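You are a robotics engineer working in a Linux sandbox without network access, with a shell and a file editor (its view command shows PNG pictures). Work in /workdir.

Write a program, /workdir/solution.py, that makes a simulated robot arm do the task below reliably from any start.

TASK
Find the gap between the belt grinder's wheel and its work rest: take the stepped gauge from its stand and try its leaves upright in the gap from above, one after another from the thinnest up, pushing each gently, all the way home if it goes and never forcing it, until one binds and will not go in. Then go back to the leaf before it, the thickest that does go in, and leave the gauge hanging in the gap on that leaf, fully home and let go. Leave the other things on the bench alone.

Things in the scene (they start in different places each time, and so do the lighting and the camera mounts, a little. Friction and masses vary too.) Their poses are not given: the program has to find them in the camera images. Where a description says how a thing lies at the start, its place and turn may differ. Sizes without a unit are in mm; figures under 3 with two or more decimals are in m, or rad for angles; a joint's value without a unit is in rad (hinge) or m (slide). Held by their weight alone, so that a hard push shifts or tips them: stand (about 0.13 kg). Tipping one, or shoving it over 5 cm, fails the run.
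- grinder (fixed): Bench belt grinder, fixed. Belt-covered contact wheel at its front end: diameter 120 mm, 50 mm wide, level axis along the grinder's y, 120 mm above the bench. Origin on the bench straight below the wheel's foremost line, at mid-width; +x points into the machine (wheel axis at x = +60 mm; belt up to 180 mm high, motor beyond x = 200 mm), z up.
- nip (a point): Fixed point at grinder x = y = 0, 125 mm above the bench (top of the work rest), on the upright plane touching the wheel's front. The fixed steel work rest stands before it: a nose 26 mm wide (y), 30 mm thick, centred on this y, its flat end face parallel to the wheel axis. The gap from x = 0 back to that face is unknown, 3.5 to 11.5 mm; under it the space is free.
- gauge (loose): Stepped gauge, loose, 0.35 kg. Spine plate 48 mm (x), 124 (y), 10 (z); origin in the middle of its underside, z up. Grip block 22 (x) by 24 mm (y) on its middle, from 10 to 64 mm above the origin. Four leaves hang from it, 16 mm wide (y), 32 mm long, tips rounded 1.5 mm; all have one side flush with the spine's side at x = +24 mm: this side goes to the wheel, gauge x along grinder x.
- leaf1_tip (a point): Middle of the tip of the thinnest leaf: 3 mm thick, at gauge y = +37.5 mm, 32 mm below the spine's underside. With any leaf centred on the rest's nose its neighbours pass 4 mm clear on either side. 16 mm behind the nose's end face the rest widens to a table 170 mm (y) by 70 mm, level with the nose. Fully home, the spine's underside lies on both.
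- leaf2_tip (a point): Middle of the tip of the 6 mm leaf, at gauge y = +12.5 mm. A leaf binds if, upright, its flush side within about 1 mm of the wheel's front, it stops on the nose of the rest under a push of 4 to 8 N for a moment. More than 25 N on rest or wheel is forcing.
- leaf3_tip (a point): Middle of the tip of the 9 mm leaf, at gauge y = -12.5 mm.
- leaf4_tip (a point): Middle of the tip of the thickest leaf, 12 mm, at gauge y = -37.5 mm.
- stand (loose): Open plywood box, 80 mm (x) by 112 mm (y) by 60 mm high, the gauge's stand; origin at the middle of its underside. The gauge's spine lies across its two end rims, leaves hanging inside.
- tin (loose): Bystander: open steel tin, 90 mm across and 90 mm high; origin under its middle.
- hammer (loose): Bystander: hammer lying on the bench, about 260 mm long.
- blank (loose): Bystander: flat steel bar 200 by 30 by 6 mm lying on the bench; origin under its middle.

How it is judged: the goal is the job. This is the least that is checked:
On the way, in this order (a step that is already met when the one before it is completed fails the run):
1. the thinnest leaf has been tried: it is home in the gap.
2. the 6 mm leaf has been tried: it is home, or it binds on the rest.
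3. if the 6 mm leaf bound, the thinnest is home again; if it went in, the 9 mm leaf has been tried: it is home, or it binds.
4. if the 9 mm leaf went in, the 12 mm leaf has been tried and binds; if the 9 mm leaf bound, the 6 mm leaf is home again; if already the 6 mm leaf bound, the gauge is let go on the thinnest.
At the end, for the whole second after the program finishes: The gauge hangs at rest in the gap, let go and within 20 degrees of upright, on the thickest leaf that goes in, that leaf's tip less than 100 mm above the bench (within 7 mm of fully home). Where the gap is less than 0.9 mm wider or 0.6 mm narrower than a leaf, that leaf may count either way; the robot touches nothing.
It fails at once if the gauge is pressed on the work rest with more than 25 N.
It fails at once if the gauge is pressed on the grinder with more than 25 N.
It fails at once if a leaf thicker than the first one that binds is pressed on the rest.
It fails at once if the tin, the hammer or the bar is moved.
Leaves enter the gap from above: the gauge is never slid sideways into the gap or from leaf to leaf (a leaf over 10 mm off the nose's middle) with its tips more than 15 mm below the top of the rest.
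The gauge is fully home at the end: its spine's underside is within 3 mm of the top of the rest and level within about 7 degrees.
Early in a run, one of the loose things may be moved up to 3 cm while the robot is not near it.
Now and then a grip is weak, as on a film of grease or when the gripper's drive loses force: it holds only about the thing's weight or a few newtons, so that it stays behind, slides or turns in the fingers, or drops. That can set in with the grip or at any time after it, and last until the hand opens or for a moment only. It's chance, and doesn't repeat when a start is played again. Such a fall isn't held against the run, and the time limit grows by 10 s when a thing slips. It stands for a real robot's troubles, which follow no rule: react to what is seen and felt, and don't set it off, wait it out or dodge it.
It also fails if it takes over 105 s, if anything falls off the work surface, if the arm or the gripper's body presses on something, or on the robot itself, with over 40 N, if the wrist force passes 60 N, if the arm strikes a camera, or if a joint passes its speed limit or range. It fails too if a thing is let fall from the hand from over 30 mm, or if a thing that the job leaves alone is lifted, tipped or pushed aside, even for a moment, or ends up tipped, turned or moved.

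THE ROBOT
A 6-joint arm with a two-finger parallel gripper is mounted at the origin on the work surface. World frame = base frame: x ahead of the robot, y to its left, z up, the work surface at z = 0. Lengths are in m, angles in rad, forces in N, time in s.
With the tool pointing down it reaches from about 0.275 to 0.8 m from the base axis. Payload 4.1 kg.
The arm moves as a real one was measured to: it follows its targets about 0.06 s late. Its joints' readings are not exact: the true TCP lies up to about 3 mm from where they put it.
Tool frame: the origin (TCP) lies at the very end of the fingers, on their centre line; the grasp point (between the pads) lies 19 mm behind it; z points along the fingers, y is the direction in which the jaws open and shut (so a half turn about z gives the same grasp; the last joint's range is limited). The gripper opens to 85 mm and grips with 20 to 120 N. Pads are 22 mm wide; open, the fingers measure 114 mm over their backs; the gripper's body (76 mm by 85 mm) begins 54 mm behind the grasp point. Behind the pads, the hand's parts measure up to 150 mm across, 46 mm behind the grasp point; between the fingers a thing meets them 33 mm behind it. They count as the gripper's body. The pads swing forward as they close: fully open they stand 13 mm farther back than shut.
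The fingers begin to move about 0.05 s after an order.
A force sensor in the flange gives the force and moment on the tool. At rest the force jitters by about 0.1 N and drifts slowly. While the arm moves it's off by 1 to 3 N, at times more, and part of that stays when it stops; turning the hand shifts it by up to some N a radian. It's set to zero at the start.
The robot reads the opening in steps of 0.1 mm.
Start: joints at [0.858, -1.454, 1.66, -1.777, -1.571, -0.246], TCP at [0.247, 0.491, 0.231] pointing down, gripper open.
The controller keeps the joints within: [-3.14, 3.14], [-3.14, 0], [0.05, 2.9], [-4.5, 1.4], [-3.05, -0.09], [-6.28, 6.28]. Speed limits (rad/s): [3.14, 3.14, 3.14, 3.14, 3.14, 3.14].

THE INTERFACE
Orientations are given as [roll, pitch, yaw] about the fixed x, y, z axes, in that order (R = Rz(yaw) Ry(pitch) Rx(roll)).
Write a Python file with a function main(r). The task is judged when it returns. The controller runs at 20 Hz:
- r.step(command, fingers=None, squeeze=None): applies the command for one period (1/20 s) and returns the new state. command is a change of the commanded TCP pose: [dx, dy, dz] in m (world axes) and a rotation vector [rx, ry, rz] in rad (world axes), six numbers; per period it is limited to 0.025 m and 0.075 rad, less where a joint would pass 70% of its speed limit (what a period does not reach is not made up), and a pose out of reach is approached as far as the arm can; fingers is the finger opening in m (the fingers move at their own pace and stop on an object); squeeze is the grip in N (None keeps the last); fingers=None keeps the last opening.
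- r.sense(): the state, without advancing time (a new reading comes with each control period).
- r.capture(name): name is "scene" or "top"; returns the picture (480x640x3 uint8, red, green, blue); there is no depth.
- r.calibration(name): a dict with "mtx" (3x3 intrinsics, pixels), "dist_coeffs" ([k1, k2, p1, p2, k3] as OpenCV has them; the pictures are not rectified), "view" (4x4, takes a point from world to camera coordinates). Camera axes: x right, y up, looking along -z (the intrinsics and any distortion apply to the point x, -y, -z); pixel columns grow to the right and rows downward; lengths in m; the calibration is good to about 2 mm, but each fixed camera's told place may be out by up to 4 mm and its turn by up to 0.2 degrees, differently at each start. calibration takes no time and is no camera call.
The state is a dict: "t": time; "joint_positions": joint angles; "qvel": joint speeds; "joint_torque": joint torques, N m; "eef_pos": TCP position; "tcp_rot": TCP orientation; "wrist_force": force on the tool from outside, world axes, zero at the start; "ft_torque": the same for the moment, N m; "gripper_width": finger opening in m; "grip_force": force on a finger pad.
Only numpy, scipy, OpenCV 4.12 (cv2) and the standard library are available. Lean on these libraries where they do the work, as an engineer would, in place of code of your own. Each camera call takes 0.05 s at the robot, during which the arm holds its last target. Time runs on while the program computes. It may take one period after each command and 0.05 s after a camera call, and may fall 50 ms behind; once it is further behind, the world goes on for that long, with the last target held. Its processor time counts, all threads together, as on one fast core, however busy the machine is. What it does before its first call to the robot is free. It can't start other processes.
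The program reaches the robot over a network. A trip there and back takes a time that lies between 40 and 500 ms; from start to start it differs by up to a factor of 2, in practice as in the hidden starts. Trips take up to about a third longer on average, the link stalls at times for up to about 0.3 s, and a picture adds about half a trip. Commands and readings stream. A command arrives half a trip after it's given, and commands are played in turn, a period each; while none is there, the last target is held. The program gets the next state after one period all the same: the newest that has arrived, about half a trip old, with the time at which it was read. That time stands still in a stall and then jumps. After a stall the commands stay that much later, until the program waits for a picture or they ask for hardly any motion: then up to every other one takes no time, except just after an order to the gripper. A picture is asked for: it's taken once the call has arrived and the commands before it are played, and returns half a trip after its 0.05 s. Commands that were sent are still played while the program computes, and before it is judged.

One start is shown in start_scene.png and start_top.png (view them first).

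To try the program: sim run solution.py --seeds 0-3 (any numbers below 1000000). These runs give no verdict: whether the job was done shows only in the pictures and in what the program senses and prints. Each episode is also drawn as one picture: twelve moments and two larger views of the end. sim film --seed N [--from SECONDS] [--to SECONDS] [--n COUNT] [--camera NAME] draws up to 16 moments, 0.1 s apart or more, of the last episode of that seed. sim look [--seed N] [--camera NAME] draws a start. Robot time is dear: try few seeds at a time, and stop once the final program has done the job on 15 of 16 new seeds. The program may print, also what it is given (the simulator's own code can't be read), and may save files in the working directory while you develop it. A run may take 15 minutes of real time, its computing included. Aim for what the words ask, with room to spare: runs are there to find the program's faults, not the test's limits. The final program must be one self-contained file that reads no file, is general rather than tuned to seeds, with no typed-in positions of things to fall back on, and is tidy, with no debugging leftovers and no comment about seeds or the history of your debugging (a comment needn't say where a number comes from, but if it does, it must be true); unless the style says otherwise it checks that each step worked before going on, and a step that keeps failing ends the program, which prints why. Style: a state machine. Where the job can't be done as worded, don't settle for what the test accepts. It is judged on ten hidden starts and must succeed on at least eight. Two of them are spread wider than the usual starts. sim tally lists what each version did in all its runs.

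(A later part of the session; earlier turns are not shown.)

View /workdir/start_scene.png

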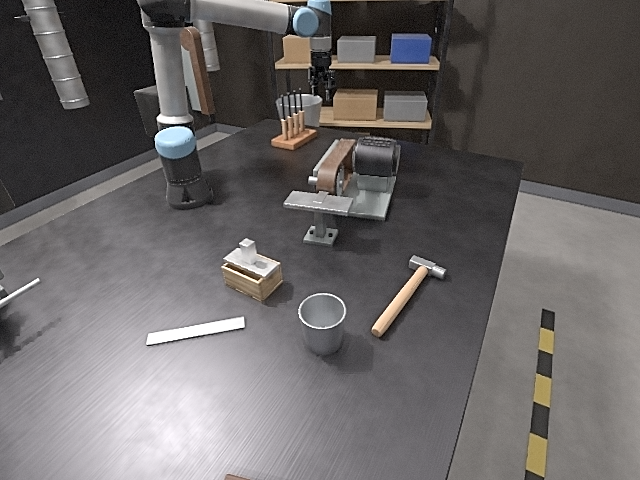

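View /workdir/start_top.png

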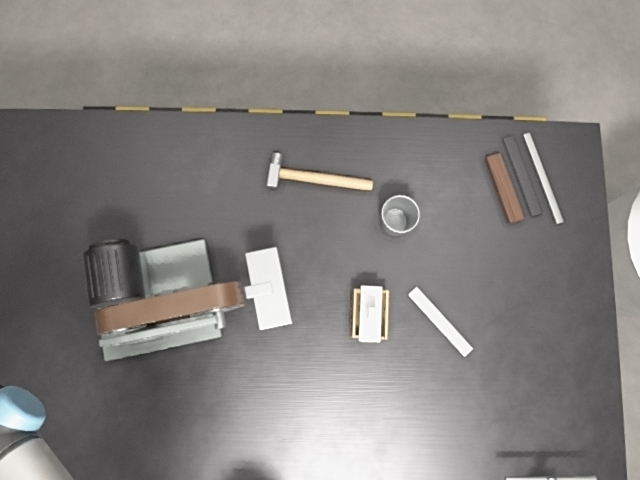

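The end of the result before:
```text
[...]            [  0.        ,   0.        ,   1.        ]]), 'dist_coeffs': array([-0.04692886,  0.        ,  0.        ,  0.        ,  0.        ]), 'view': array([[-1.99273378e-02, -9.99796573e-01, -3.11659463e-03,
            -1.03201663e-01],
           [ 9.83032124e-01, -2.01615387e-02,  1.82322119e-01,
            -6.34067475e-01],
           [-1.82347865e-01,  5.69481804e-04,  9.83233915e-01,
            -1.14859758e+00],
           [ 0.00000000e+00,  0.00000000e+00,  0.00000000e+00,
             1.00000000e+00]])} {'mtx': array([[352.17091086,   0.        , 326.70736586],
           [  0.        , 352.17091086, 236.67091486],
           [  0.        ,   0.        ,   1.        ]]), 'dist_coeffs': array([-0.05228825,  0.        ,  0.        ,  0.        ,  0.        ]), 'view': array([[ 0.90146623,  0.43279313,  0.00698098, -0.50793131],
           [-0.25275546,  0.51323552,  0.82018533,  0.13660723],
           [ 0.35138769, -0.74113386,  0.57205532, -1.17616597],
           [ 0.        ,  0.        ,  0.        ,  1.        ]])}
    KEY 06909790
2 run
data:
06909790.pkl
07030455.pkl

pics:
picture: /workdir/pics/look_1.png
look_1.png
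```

```bash
cd /workdir; sed -i '/print(s); print/d; s/; print(n,r.sense().*//' dev/grab.py; sim run dev/grab.py --seeds 2-15 | grep -E "seed|KEY" | paste - - | tee dev/keys.txt
cd data; mv 07030455.pkl s0.pkl; mv 06909790.pkl s1.pkl; while read a n b c d e k; do mv $k.pkl s${n%:}.pkl; done < ../dev/keys.txt; ls
cd ..; python3 -c "
import pickle,cv2,numpy as np
for n in ('top','scene'):
  ims=[pickle.load(open(f'data/s{i}.pkl','rb'))[n] for i in range(16)]
  M=np.vstack([np.hstack(ims[4*i:4*i+4]) for i in range(4)])
  cv2.imwrite(f'pics/all_{n}.png',cv2.resize(M[...,::-1],None,fx=.75,fy=.75,interpolation=cv2.INTER_AREA))
"
```

View /workdir/pics/all_top.png

View /workdir/pics/all_scene.png

```text
seed 2: ran (2.17 s)	    KEY 11445220
seed 3: ran (2.3 s)	    KEY 02774403
seed 4: ran (2.02 s)	    KEY 30342328
seed 5: ran (2.45 s)	    KEY 06719364
seed 6: ran (2.02 s)	    KEY 13187452
seed 7: ran (2.0 s)	    KEY 35691049
seed 8: ran (2.19 s)	    KEY 94719852
seed 9: ran (2.23 s)	    KEY 06151730
seed 10: ran (2.1 s)	    KEY 00965728
seed 11: ran (2.43 s)	    KEY 17128295
seed 12: ran (2.39 s)	    KEY 35132727
seed 13: ran (2.39 s)	    KEY 17835753
seed 14: ran (2.16 s)	    KEY 04735354
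seed 15: ran (2.38 s)	    KEY 14829801
s0.pkl
s1.pkl
s10.pkl
s11.pkl
s12.pkl
s13.pkl
s14.pkl
s15.pkl
s2.pkl
s3.pkl
s4.pkl
s5.pkl
s6.pkl
s7.pkl
s8.pkl
s9.pkl
```

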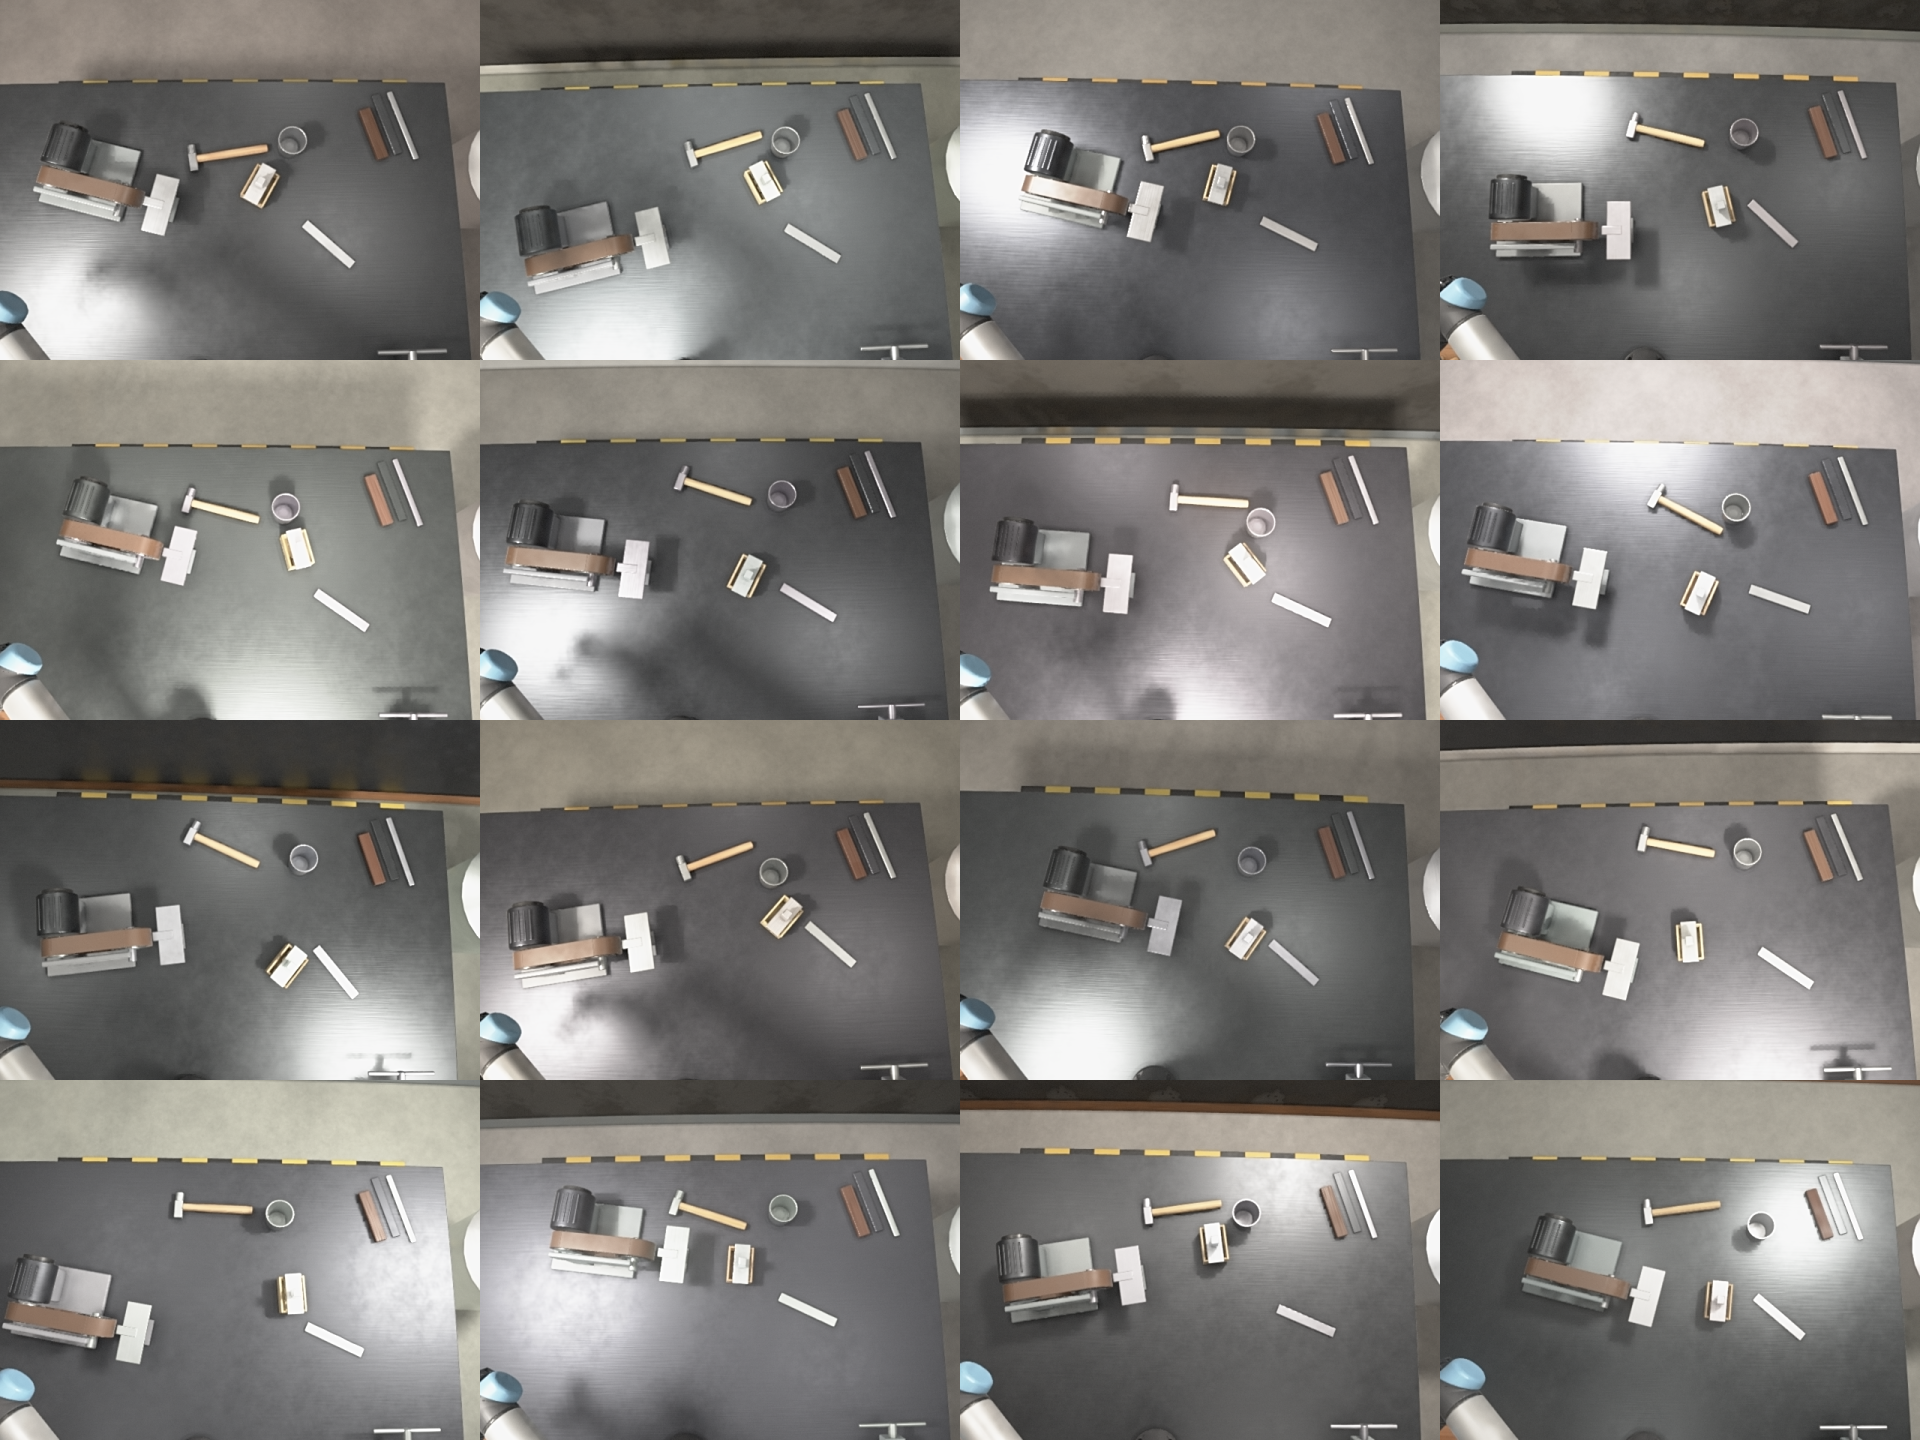

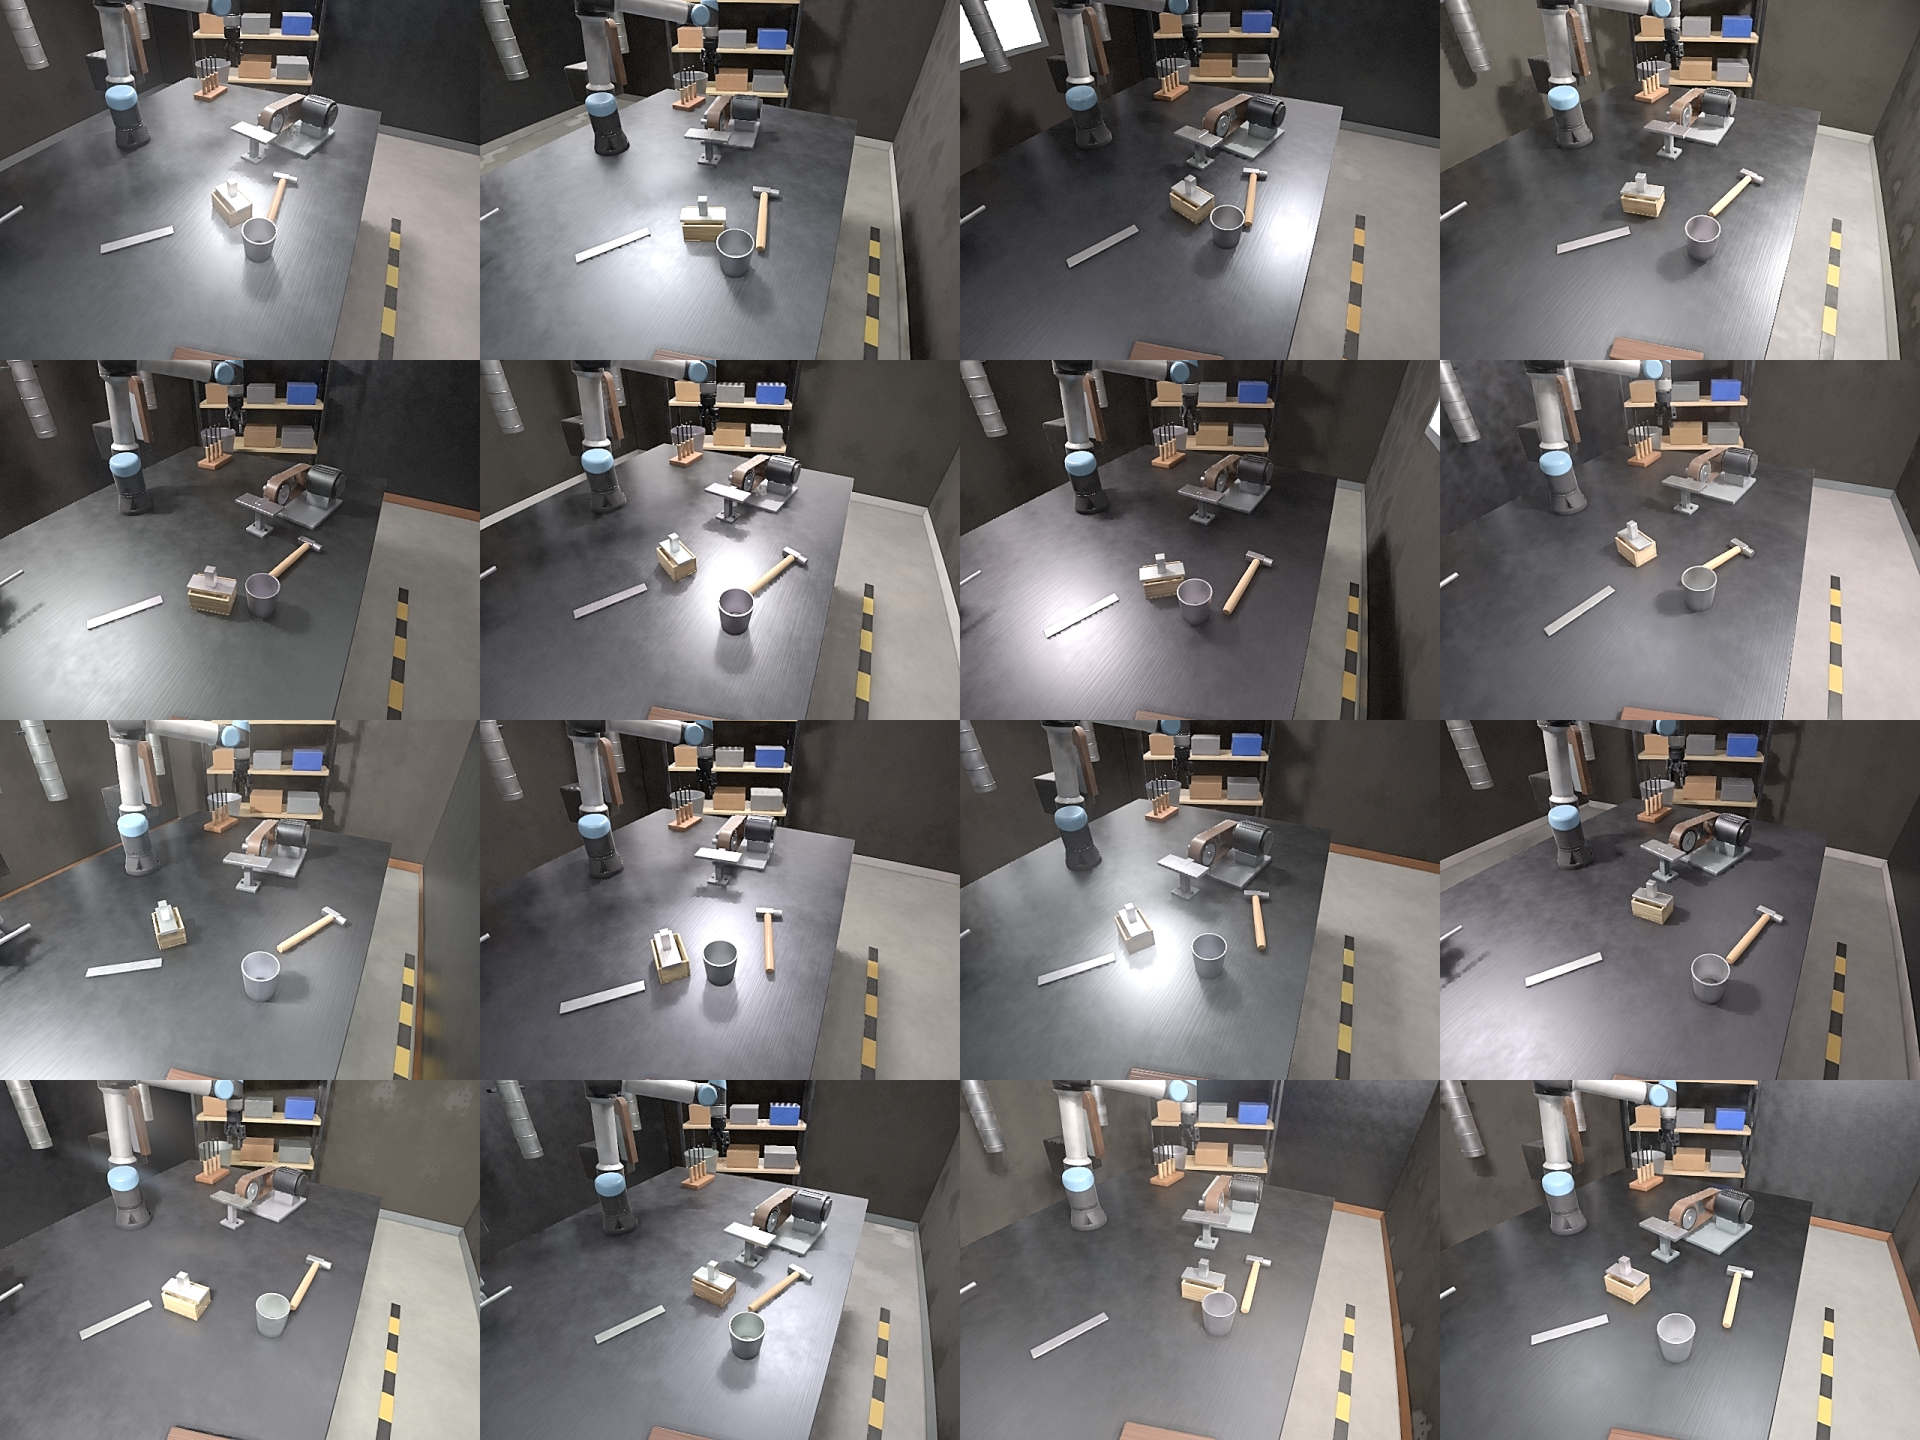

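```bash
cd /workdir; cat > dev/common.py <<'E'
import pickle,cv2,numpy as np
def load(i): return pickle.load(open(f'/workdir/data/s{i}.pkl','rb'))
def proj(cal,P):
    P=np.asarray(P,float); V=cal['view']; c=(P@V[:3,:3].T+V[:3,3])*[1,-1,-1]
    u=c[...,:2]/c[...,2:]; r2=(u**2).sum(-1,keepdims=True); u=u*(1+cal['dist_coeffs'][0]*r2)
    K=cal['mtx']; return u*[K[0,0],K[1,1]]+K[:2,2]
E
python3 -c "
import sys; sys.path.insert(0,'dev')
from common import *
G=[(260,185),(765,183),(1220,185),(1718,207),(297,550),(748,575),(1245,565),(1700,593),(288,965),(783,916),(1245,938),(1690,941)]
R=[(150,203),(640,238),(1135,210),(1607,230),(170,555),(622,570),(1107,583),(1580,577),(160,935),(630,942),(1155,926),(1610,968)]
S=[(232,200),(703,220),(1192,200),(1642,196),(212,592),(676,557),(1162,577),(1636,545),(168,925),(670,955),(1135,927),(1652,903)]
rows=[]
for L,n,w in ((G,'top',40),(R,'top',53),(S,'scene',40)):
  t=[]
  for i,(x,y) in enumerate(L):
    im=load(i)[n]; x=int(x/.75)%640; y=int(y/.75)%480
    t.append(cv2.resize(im[y-w:y+w,x-w:x+w,::-1],(320,320),interpolation=cv2.INTER_CUBIC))
  rows+= [np.hstack(t[:6]),np.hstack(t[6:])]
cv2.imwrite('pics/z.png',np.vstack(rows))
for i in range(4):
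  for n in ('top','scene'): print(np.linalg.inv(load(i)[n+'_cal']['view'])[:3,3])
d=load(0); print((d['top'].astype(float)-d['top2']).std())
"
```

View /workdir/pics/z.png

```text
[ 0.42684032 -0.12512792  1.2219756 ]
[ 0.9037732  -0.69998097  0.60079376]
[ 0.41180785 -0.11531034  1.24462298]
[ 0.90570139 -0.72197893  0.56433461]
[ 0.42148396 -0.09739857  1.24769789]
[ 0.92372241 -0.69543551  0.58854595]
[ 0.4347464  -0.11432133  1.24903014]
[ 0.92229548 -0.71132793  0.58967606]
2.1023465132985124
```

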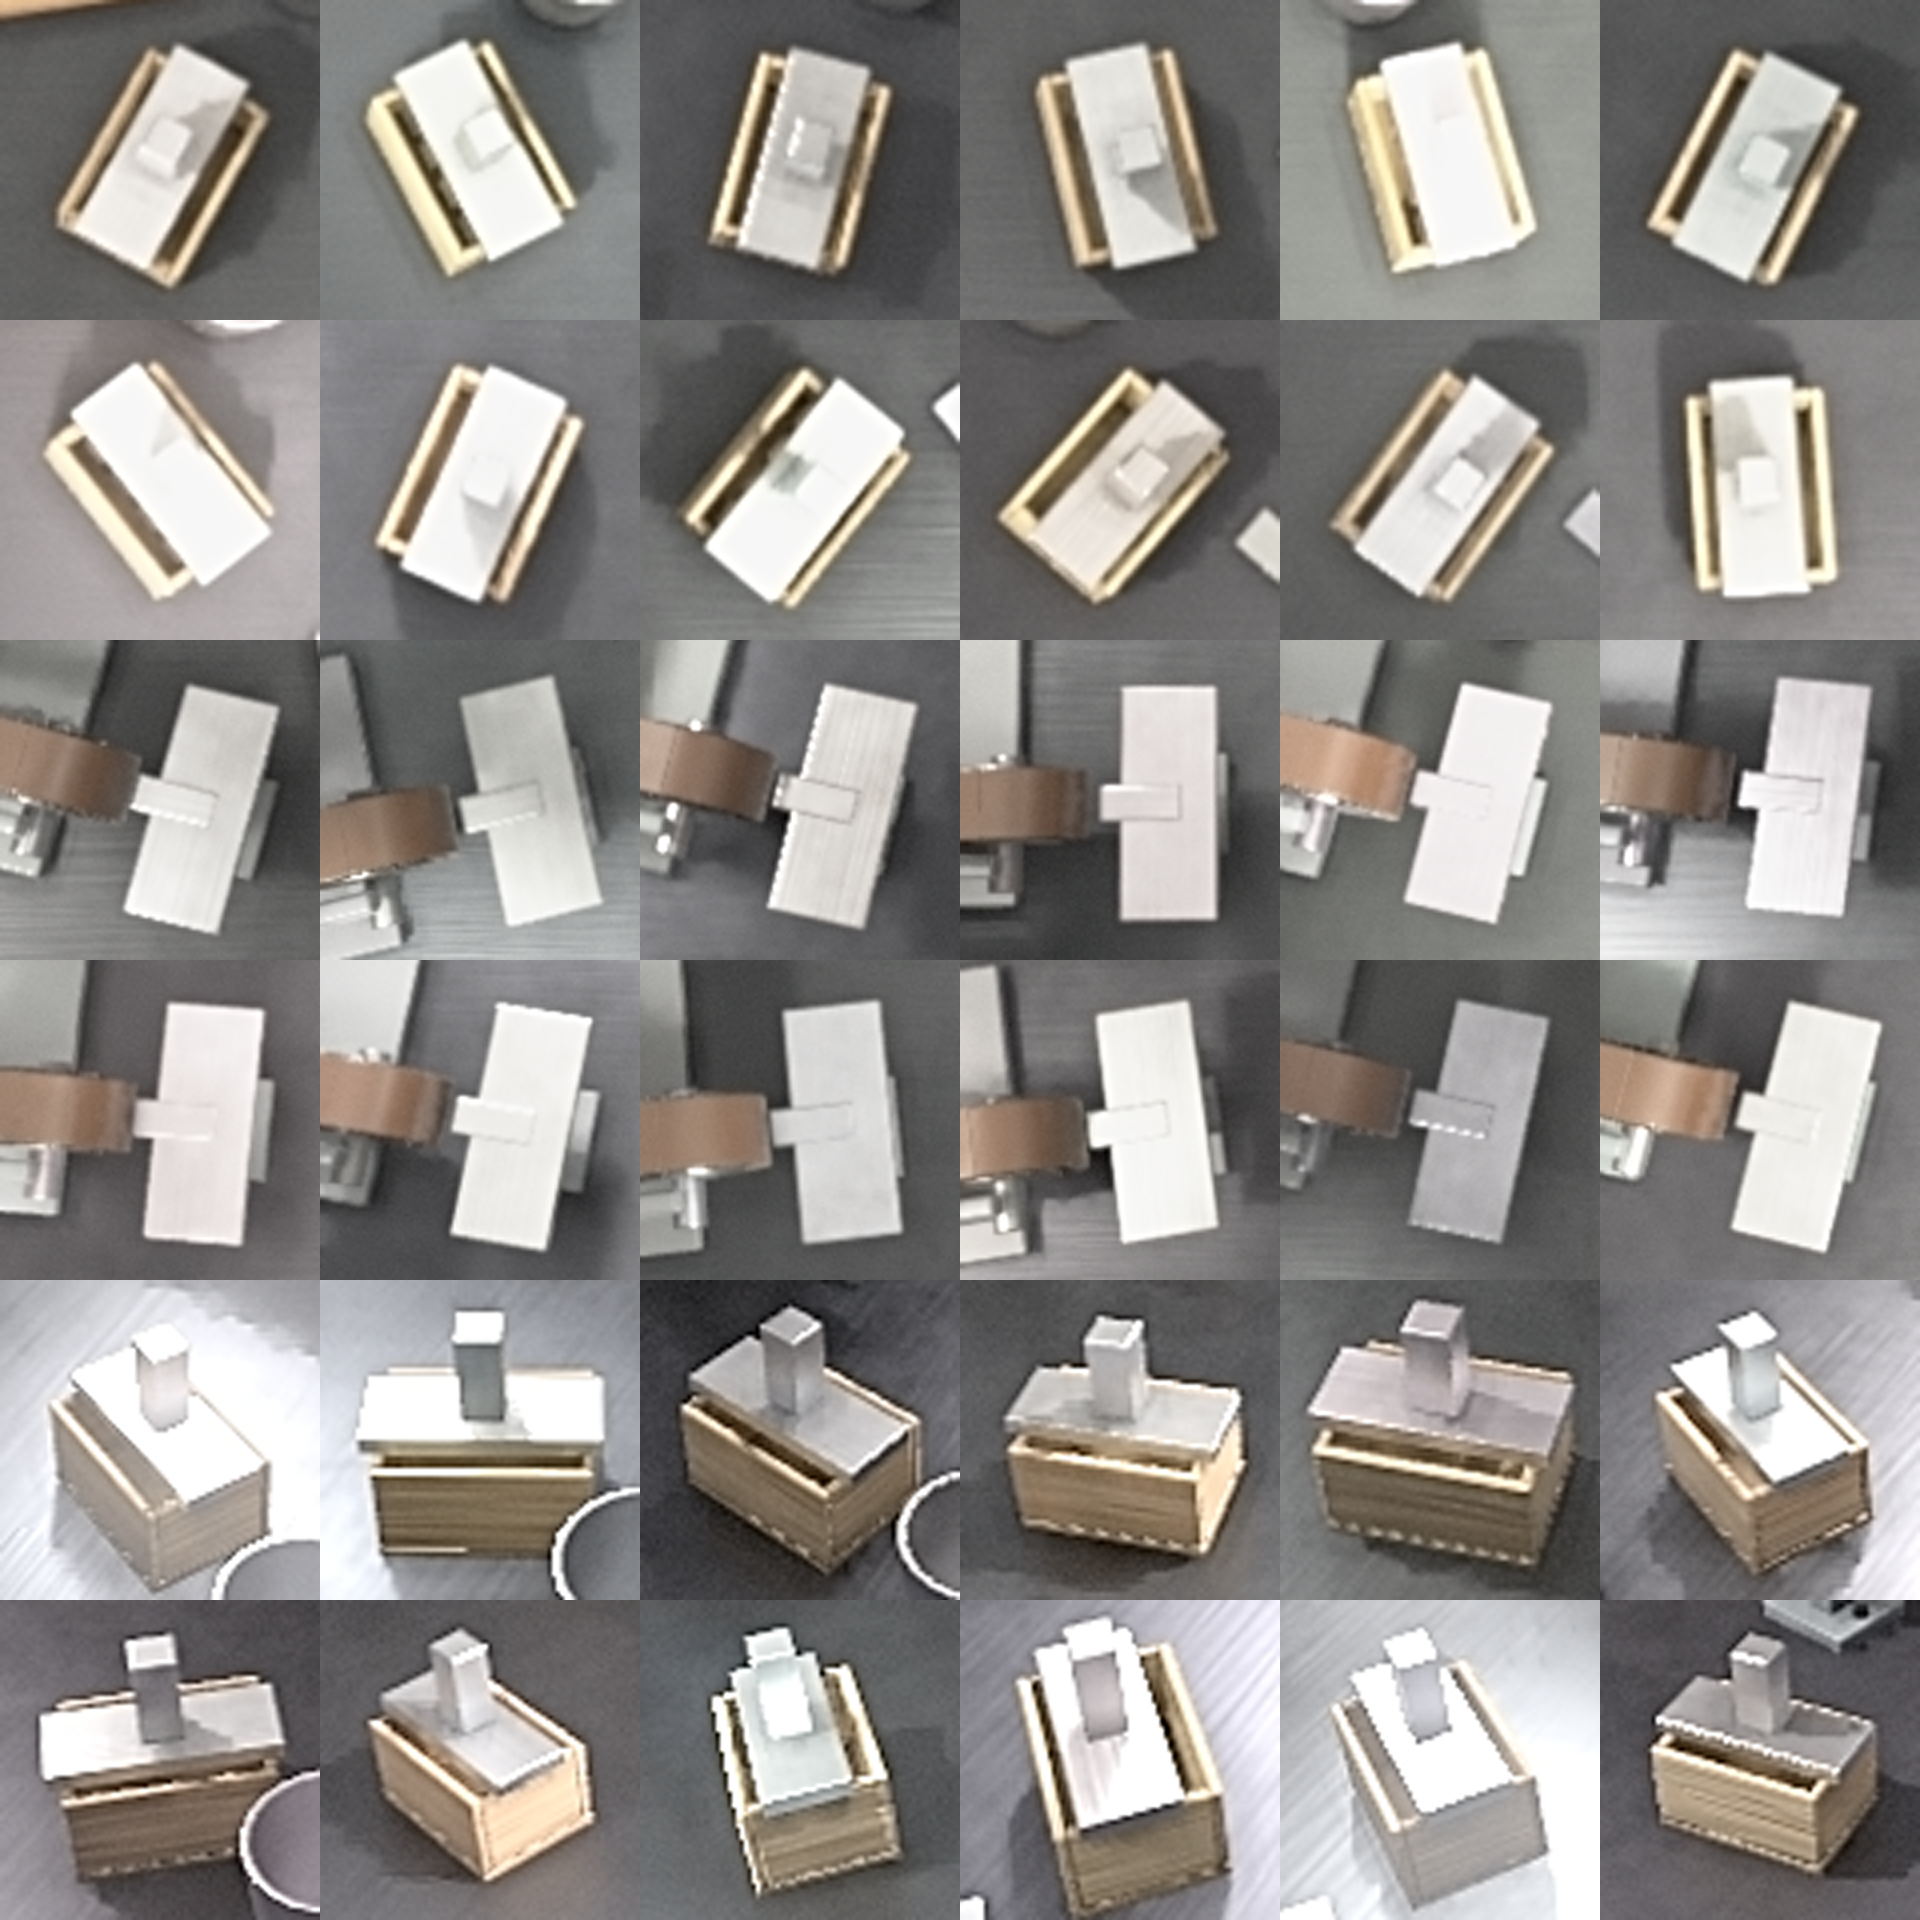

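```bash
cd /workdir; cat > dev/vision.py <<'E'
import cv2
import numpy as np
from scipy.ndimage import map_coordinates
from scipy.optimize import minimize
from scipy.spatial.transform import Rotation

MM = 1e-3
X, Y, Z = np.eye(3)

# ---------------------------------------------------------------- geometry

REST_TOP = 125 * MM
WHEEL_RADIUS = 60 * MM
WHEEL_AXIS_HEIGHT = 120 * MM
TABLE_BACK = -86 * MM           # from the nose's end face
TABLE_END = 85 * MM             # from the nose's middle
GAP_RANGE = (3.5 * MM, 11.5 * MM)
STAND_HEIGHT = 60 * MM
FLUSH_SIDE = 24 * MM
LEAF_LENGTH = 32 * MM
TIP_RADIUS = 1.5 * MM
LEAF_THICKNESS = np.array([3, 6, 9, 12]) * MM
LEAF_Y = np.array([37.5, 12.5, -12.5, -37.5]) * MM


def box(x, y, z):
    """Lower and upper corner of a box from its extents in mm."""
    return np.array([x, y, z], float).T * MM


# Gauge frame.
SPINE = box((-24, 24), (-62, 62), (0, 10))
BLOCK = box((-11, 11), (-12, 12), (10, 64))
LEAVES = [box((24 - t, 24), (y - 8, y + 8), (-32, 0))
          for t, y in zip(LEAF_THICKNESS / MM, LEAF_Y / MM)]
STAND = box((-40, 40), (-56, 56), (-60, 0))
# Rest frame: the grinder's axes, origin at the top middle of the nose's end face.
TABLE = box((-86, -16), (-85, 85), (-10, 0))
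NOSE = box((-16, 0), (-13, 13), (-30, 0))


def pose(position=(0, 0, 0), yaw=0.0, pitch=0.0, roll=0.0):
    T = np.eye(4)
    T[:3, :3] = Rotation.from_euler("xyz", [roll, pitch, yaw]).as_matrix()
    T[:3, 3] = position
    return T


def apply(T, points):
    return np.asarray(points) @ T[:3, :3].T + T[:3, 3]


def yaw_of(T):
    """Turn about the vertical, read from the y axis so that pitch does not matter."""
    return np.arctan2(-T[0, 1], T[1, 1])


def grid(xs, ys, zs):
    return np.stack(np.meshgrid(xs, ys, zs, indexing="ij"), -1).reshape(-1, 3)


# ------------------------------------------------------------------ vision

class View:
    """One picture with its calibration."""

    def __init__(self, image, calibration):
        self.image = image.astype(np.float32)
        self.K = np.asarray(calibration["mtx"])
        self.distortion = np.asarray(calibration["dist_coeffs"])
        self.to_camera = np.diag([1, -1, -1, 1]) @ np.asarray(calibration["view"])
        self.eye = np.linalg.inv(self.to_camera)[:3, 3]
        smooth = cv2.GaussianBlur(self.image, (0, 0), 0.7)
        self.gradient = [cv2.Scharr(smooth, -1, *d) / 32 for d in ((1, 0), (0, 1))]

    def project(self, points):
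        c = apply(self.to_camera, points)
        u = c[..., :2] / c[..., 2:]
        r2 = (u * u).sum(-1, keepdims=True)
        k1, k2, _, _, k3 = self.distortion
        u = u * (1 + r2 * (k1 + r2 * (k2 + r2 * k3)))
        return u * self.K.diagonal()[:2] + self.K[:2, 2]

    @staticmethod
    def sample(image, pixels):
        where = pixels.astype(np.float32).reshape(-1, pixels.shape[-2], 2)
        values = cv2.remap(image, where, None, cv2.INTER_CUBIC, borderMode=cv2.BORDER_REPLICATE)
        return values.reshape(*pixels.shape[:-1], -1)

    def colours(self, points):
        return self.sample(self.image, self.project(points))

    def warm_share(self, points):
        """Share of the points that look brown or yellow, as the belt and plywood do."""
        red, _, blue = self.colours(points).T
        return np.mean(red - blue > 0.08 * red + 8)


class Outline:
    """The edges of some boxes that a view can see when they stand near pose T."""

    def __init__(self, view, T, boxes, screens=()):
        self.view = view
        eye = apply(np.linalg.inv(T), view.eye)
        points, along, edge = [], [], []
        for corners in boxes:
            for axis in range(3):
                ends = [c[:1] if a == axis else c for a, c in enumerate(corners.T)]
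                length = corners[1, axis] - corners[0, axis]
                count = max(2, int(length / (3 * MM)))
                direction = np.eye(3)[axis]
                for start in grid(*ends):
                    points.append(start + np.outer((np.arange(count) + 0.5) / count * length, direction))
                    along.append(np.tile(direction, (count, 1)))
                    edge.append(np.full(count, len(edge)))
        points, along, edge = map(np.concatenate, (points, along, edge))
        ray = eye - points
        ray /= np.linalg.norm(ray, axis=1, keepdims=True)
        seen = np.ones(len(points), bool)
        for corners in [*boxes, *screens]:
            reach = (corners[:, None] - points) / (ray + 1e-12)
            seen &= reach.max(0).min(1) < np.maximum(reach.min(0).max(1), 0) + 0.1 * MM
        self.points = np.stack([points[seen], points[seen] + MM * along[seen]])
        _, self.edge, self.count = np.unique(edge[seen], return_inverse=True, return_counts=True)

    def score(self, T):
        """Mean contrast across the edges with the boxes at pose T, from 0 to 1."""
        if not len(self.edge):
            return 0.0
        pixels, ahead = self.view.project(apply(T, self.points))
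        along = ahead - pixels
        scale = np.linalg.norm(along, axis=1, keepdims=True) + 1e-9
        gx, gy = (self.view.sample(g, pixels) for g in self.view.gradient)
        across = (gx * along[:, 1:] - gy * along[:, :1]) / scale
        mean = np.stack([np.bincount(self.edge, c) for c in across.T]) / self.count
        contrast = np.sqrt((mean ** 2).mean(0))
        return np.average(contrast / (contrast + 15), weights=np.bincount(self.edge, scale[:, 0]))


def fit_level_pose(view, T, boxes, screens=(), turn=True):
    """Slide and turn T in the level plane until the boxes' edges fit: (score, pose)."""
    outline = Outline(view, T, boxes, screens)

    def moved(p):
        return T @ pose((p[0] * MM, p[1] * MM, 0), np.radians(p[2]) * turn)

    simplex = np.vstack([np.zeros(3), 2 * np.eye(3)]) - 0.5
    best = minimize(lambda p: -outline.score(moved(p)), np.zeros(3), method="Nelder-Mead",
                    options=dict(initial_simplex=simplex, xatol=0.03, fatol=1e-3))
    return -best.fun, moved(best.x)


def find_rectangles(view, height, size, centre, radius, count):
    """The likeliest poses of a level rectangle at the given height within radius of centre."""
    cell = 2.5 * MM
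    axis = np.arange(-radius, radius, cell)
    n = len(axis)
    plane = (grid(axis, axis, [height]) + [*centre, 0]).reshape(n, n, 3).transpose(1, 0, 2)
    flat = cv2.GaussianBlur(view.colours(plane)[..., 2].copy(), (0, 0), 0.8)
    half_x, half_y = np.round(np.array(size) / cell / 2).astype(int)
    found = []
    for degrees in range(0, 90, 3):
        warp = cv2.getRotationMatrix2D((n / 2, n / 2), degrees, 1)
        turned = cv2.warpAffine(flat, warp, (n, n), borderMode=cv2.BORDER_REPLICATE)
        slopes = [cv2.Sobel(turned, -1, *d) for d in ((1, 0), (0, 1))]
        gx, gy = (g / (np.abs(g) + 60) for g in slopes)
        for hx, hy, quarter in ((half_x, half_y, 0), (half_y, half_x, 90)):
            sides = np.abs(cv2.blur(gx, (1, 2 * hy - 1)))
            ends = np.abs(cv2.blur(gy, (2 * hx - 1, 1)))
            score = (sides[hy:-hy, :-2 * hx] + sides[hy:-hy, 2 * hx:]
                     + ends[:-2 * hy, hx:-hx] + ends[2 * hy:, hx:-hx])
            for _ in range(4):
                _, value, _, (u, v) = cv2.minMaxLoc(score)
                cv2.circle(score, (u, v), 3, 0, -1)
                spot = cv2.invertAffineTransform(warp) @ [u + hx, v + hy, 1] * cell - radius + centre
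                found.append((value, *spot, np.radians(degrees + quarter)))
    return [pose((x, y, height), yaw) for _, x, y, yaw in sorted(found, reverse=True)[:count]]


WORKSPACE = ((0.45, 0.0), 0.56)     # centre and radius of the searched part of the arm's reach
MIN_EDGE_SCORE = 0.25


def best_fit(view, candidates, boxes, warm_points):
    """The candidate whose edges and brown parts fit best, refined; None if none fits."""
    rated = []
    for T in candidates:
        warm = view.warm_share(apply(T, warm_points))
        if warm > 0.25:
            rated.append((Outline(view, T, boxes).score(T) * (0.5 + warm), T))
    rated.sort(key=lambda c: -c[0])
    fits = [fit_level_pose(view, T, boxes) for _, T in rated[:4]]
    score, T = max(fits, key=lambda c: c[0], default=(0, None))
    return T if score > MIN_EDGE_SCORE else None


def find_rest(view):
    """Pose of the rest: its table, with the belt ahead of the nose."""
    tables = find_rectangles(view, REST_TOP, np.ptp(TABLE, axis=0)[:2], *WORKSPACE, 60)
    to_nose = pose(-TABLE[:, 0].mean() * X)
    candidates = [T @ pose(yaw=yaw) @ to_nose for T in tables for yaw in (0, np.pi)]
    belt = grid(np.linspace(50, 250, 11), (-15, 0, 15), [50]) * MM
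    return best_fit(view, candidates, [TABLE, NOSE], belt)


def find_gauge_on_stand(view, area=WORKSPACE):
    """Pose of the gauge, up to a half turn: its spine, between the stand's side rims."""
    spines = find_rectangles(view, STAND_HEIGHT + SPINE[1, 2], np.ptp(SPINE, axis=0)[:2], *area, 60)
    candidates = [T @ pose(-SPINE[1, 2] * Z) for T in spines]
    rims = grid((-37, 37), np.linspace(-50, 50, 11), [0]) * MM
    T = best_fit(view, candidates, [SPINE, BLOCK, STAND], rims)
    return None if T is None else fit_level_pose(view, T, [SPINE, BLOCK])[1]
E
cat > dev/tv.py <<'E'
import sys,time; sys.path.insert(0,'/workdir/dev')
from common import load
from vision import *
cv2.setNumThreads(1)
def tile(v,T,boxes,w,screens=(),S=320):
    c=v.project(apply(T,boxes[0].mean(0))[None])[0]; k=S/(2*w)
    M=np.array([[k,0,S/2-k*c[0]],[0,k,S/2-k*c[1]]])
    t=cv2.warpAffine(v.image[...,::-1].astype(np.uint8),M,(S,S),flags=cv2.INTER_CUBIC)
    for p in v.project(apply(T,Outline(v,T,boxes,screens).points[0])): cv2.circle(t,tuple(np.round(M@[*p,1]).astype(int)),1,(0,0,255),-1)
    return t
def sheet(t,name,n=6):
    while len(t)%n: t.append(t[0]*0)
    cv2.imwrite('/workdir/pics/'+name,np.vstack([np.hstack(t[i:i+n]) for i in range(0,len(t),n)]))
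if __name__=='__main__':
  t=[]
  for i in range(16):
    d=load(i); t0=time.process_time(); v=View(d['top'],d['top_cal']); R=find_rest(v); G=find_gauge_on_stand(v); dt=time.process_time()-t0
    s=View(d['scene'],d['scene_cal']); v2=View(d['top2'],d['top_cal']); R2=find_rest(v2)
    sc,Rs=max((fit_level_pose(s,R@pose(p*MM),[TABLE,NOSE]) for p in grid((-8,0,8),(-6,0,6),[0])),key=lambda c:c[0])
    print(i,'%.2f'%dt,R[:2,3].round(3),'%.2f %.2f'%(np.degrees(yaw_of(R)),np.degrees(yaw_of(R2)-yaw_of(R))),'%.2f'%Outline(v,R,[TABLE,NOSE]).score(R),'scene',((Rs-R)[:2,3]/MM).round(1),'%.2f'%np.degrees(yaw_of(Rs)-yaw_of(R)),'|',G[:2,3].round(3),'%.1f %.2f'%(np.degrees(yaw_of(G)),Outline(v,G,[SPINE,BLOCK,STAND]).score(G)))
    t+=[tile(v,R,[TABLE,NOSE],55,S=240),tile(v,G,[SPINE,BLOCK,STAND],40,S=240),tile(s,Rs,[TABLE,NOSE],45,S=240),tile(s,G,[SPINE,BLOCK,STAND],45,S=240)]
  sheet(t,'z.png',8)
E
python3 dev/tv.py; python3 -c "
import cv2; print(cv2.imread('pics/look_1.png').shape)"
```

View /workdir/pics/z.png

```text
0 1.01 [0.557 0.158] 75.81 0.00 0.73 scene [-7.6  4.8] -0.29 | [ 0.612 -0.186] 60.7 0.65
1 0.97 [0.435 0.14 ] 102.50 -0.05 0.66 scene [ 2.3 -9.7] 1.55 | [ 0.618 -0.254] 115.4 0.64
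2 0.91 [0.531 0.087] 78.30 0.01 0.73 scene [-5.5 -0.5] 0.02 | [ 0.617 -0.188] 75.5 0.70
3 0.97 [0.442 0.131] 92.38 0.06 0.73 scene [-2.7 -2.6] 0.37 | [ 0.527 -0.223] 104.1 0.66
4 0.97 [0.58  0.126] 77.51 0.05 0.68 scene [-2.3 10.5] 0.07 | [ 0.602 -0.293] 104.5 0.57
5 0.97 [0.529 0.185] 83.54 0.06 0.73 scene [-3.1 -2.8] 1.62 | [ 0.503 -0.205] 62.3 0.71
6 0.95 [0.492 0.164] 86.58 -0.05 0.73 scene [0.8 0.4] 0.46 | [ 0.557 -0.273] 128.1 0.58
7 0.87 [0.498 0.211] 82.44 -0.05 0.72 scene [2.3 1.9] -1.23 | [ 0.459 -0.167] 67.2 0.66
8 0.85 [0.499 0.123] 98.15 0.05 0.72 scene [ 1.8 -0.9] 1.41 | [ 0.422 -0.287] 51.9 0.62
9 0.56 [0.495 0.176] 97.66 0.02 0.75 scene [-12.8   2.6] 1.47 | [ 0.573 -0.319] 47.0 0.60
10 0.57 [0.525 0.024] 79.76 -0.00 0.70 scene [0.3 4. ] 1.41 | [ 0.484 -0.278] 55.4 0.69
11 0.55 [0.42  0.121] 76.80 -0.04 0.72 scene [2.6 1.7] -0.64 | [ 0.49  -0.132] 93.3 0.67
12 0.91 [0.408 0.235] 80.61 -0.03 0.73 scene [  4.7 -12.1] 0.67 | [ 0.519 -0.293] 93.9 0.58
13 0.92 [0.637 0.074] 82.98 0.01 0.72 scene [-2.1  1.1] -4.56 | [ 0.606 -0.181] 85.1 0.58
14 0.90 [0.536 0.134] 100.16 -0.00 0.72 scene [ 0.7 -0.5] -1.02 | [ 0.658 -0.166] 98.2 0.68
15 0.92 [0.503 0.045] 76.79 0.02 0.75 scene [ 0.7 -3.8] 0.07 | [ 0.485 -0.224] 85.1 0.67
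(480, 640, 3)
```

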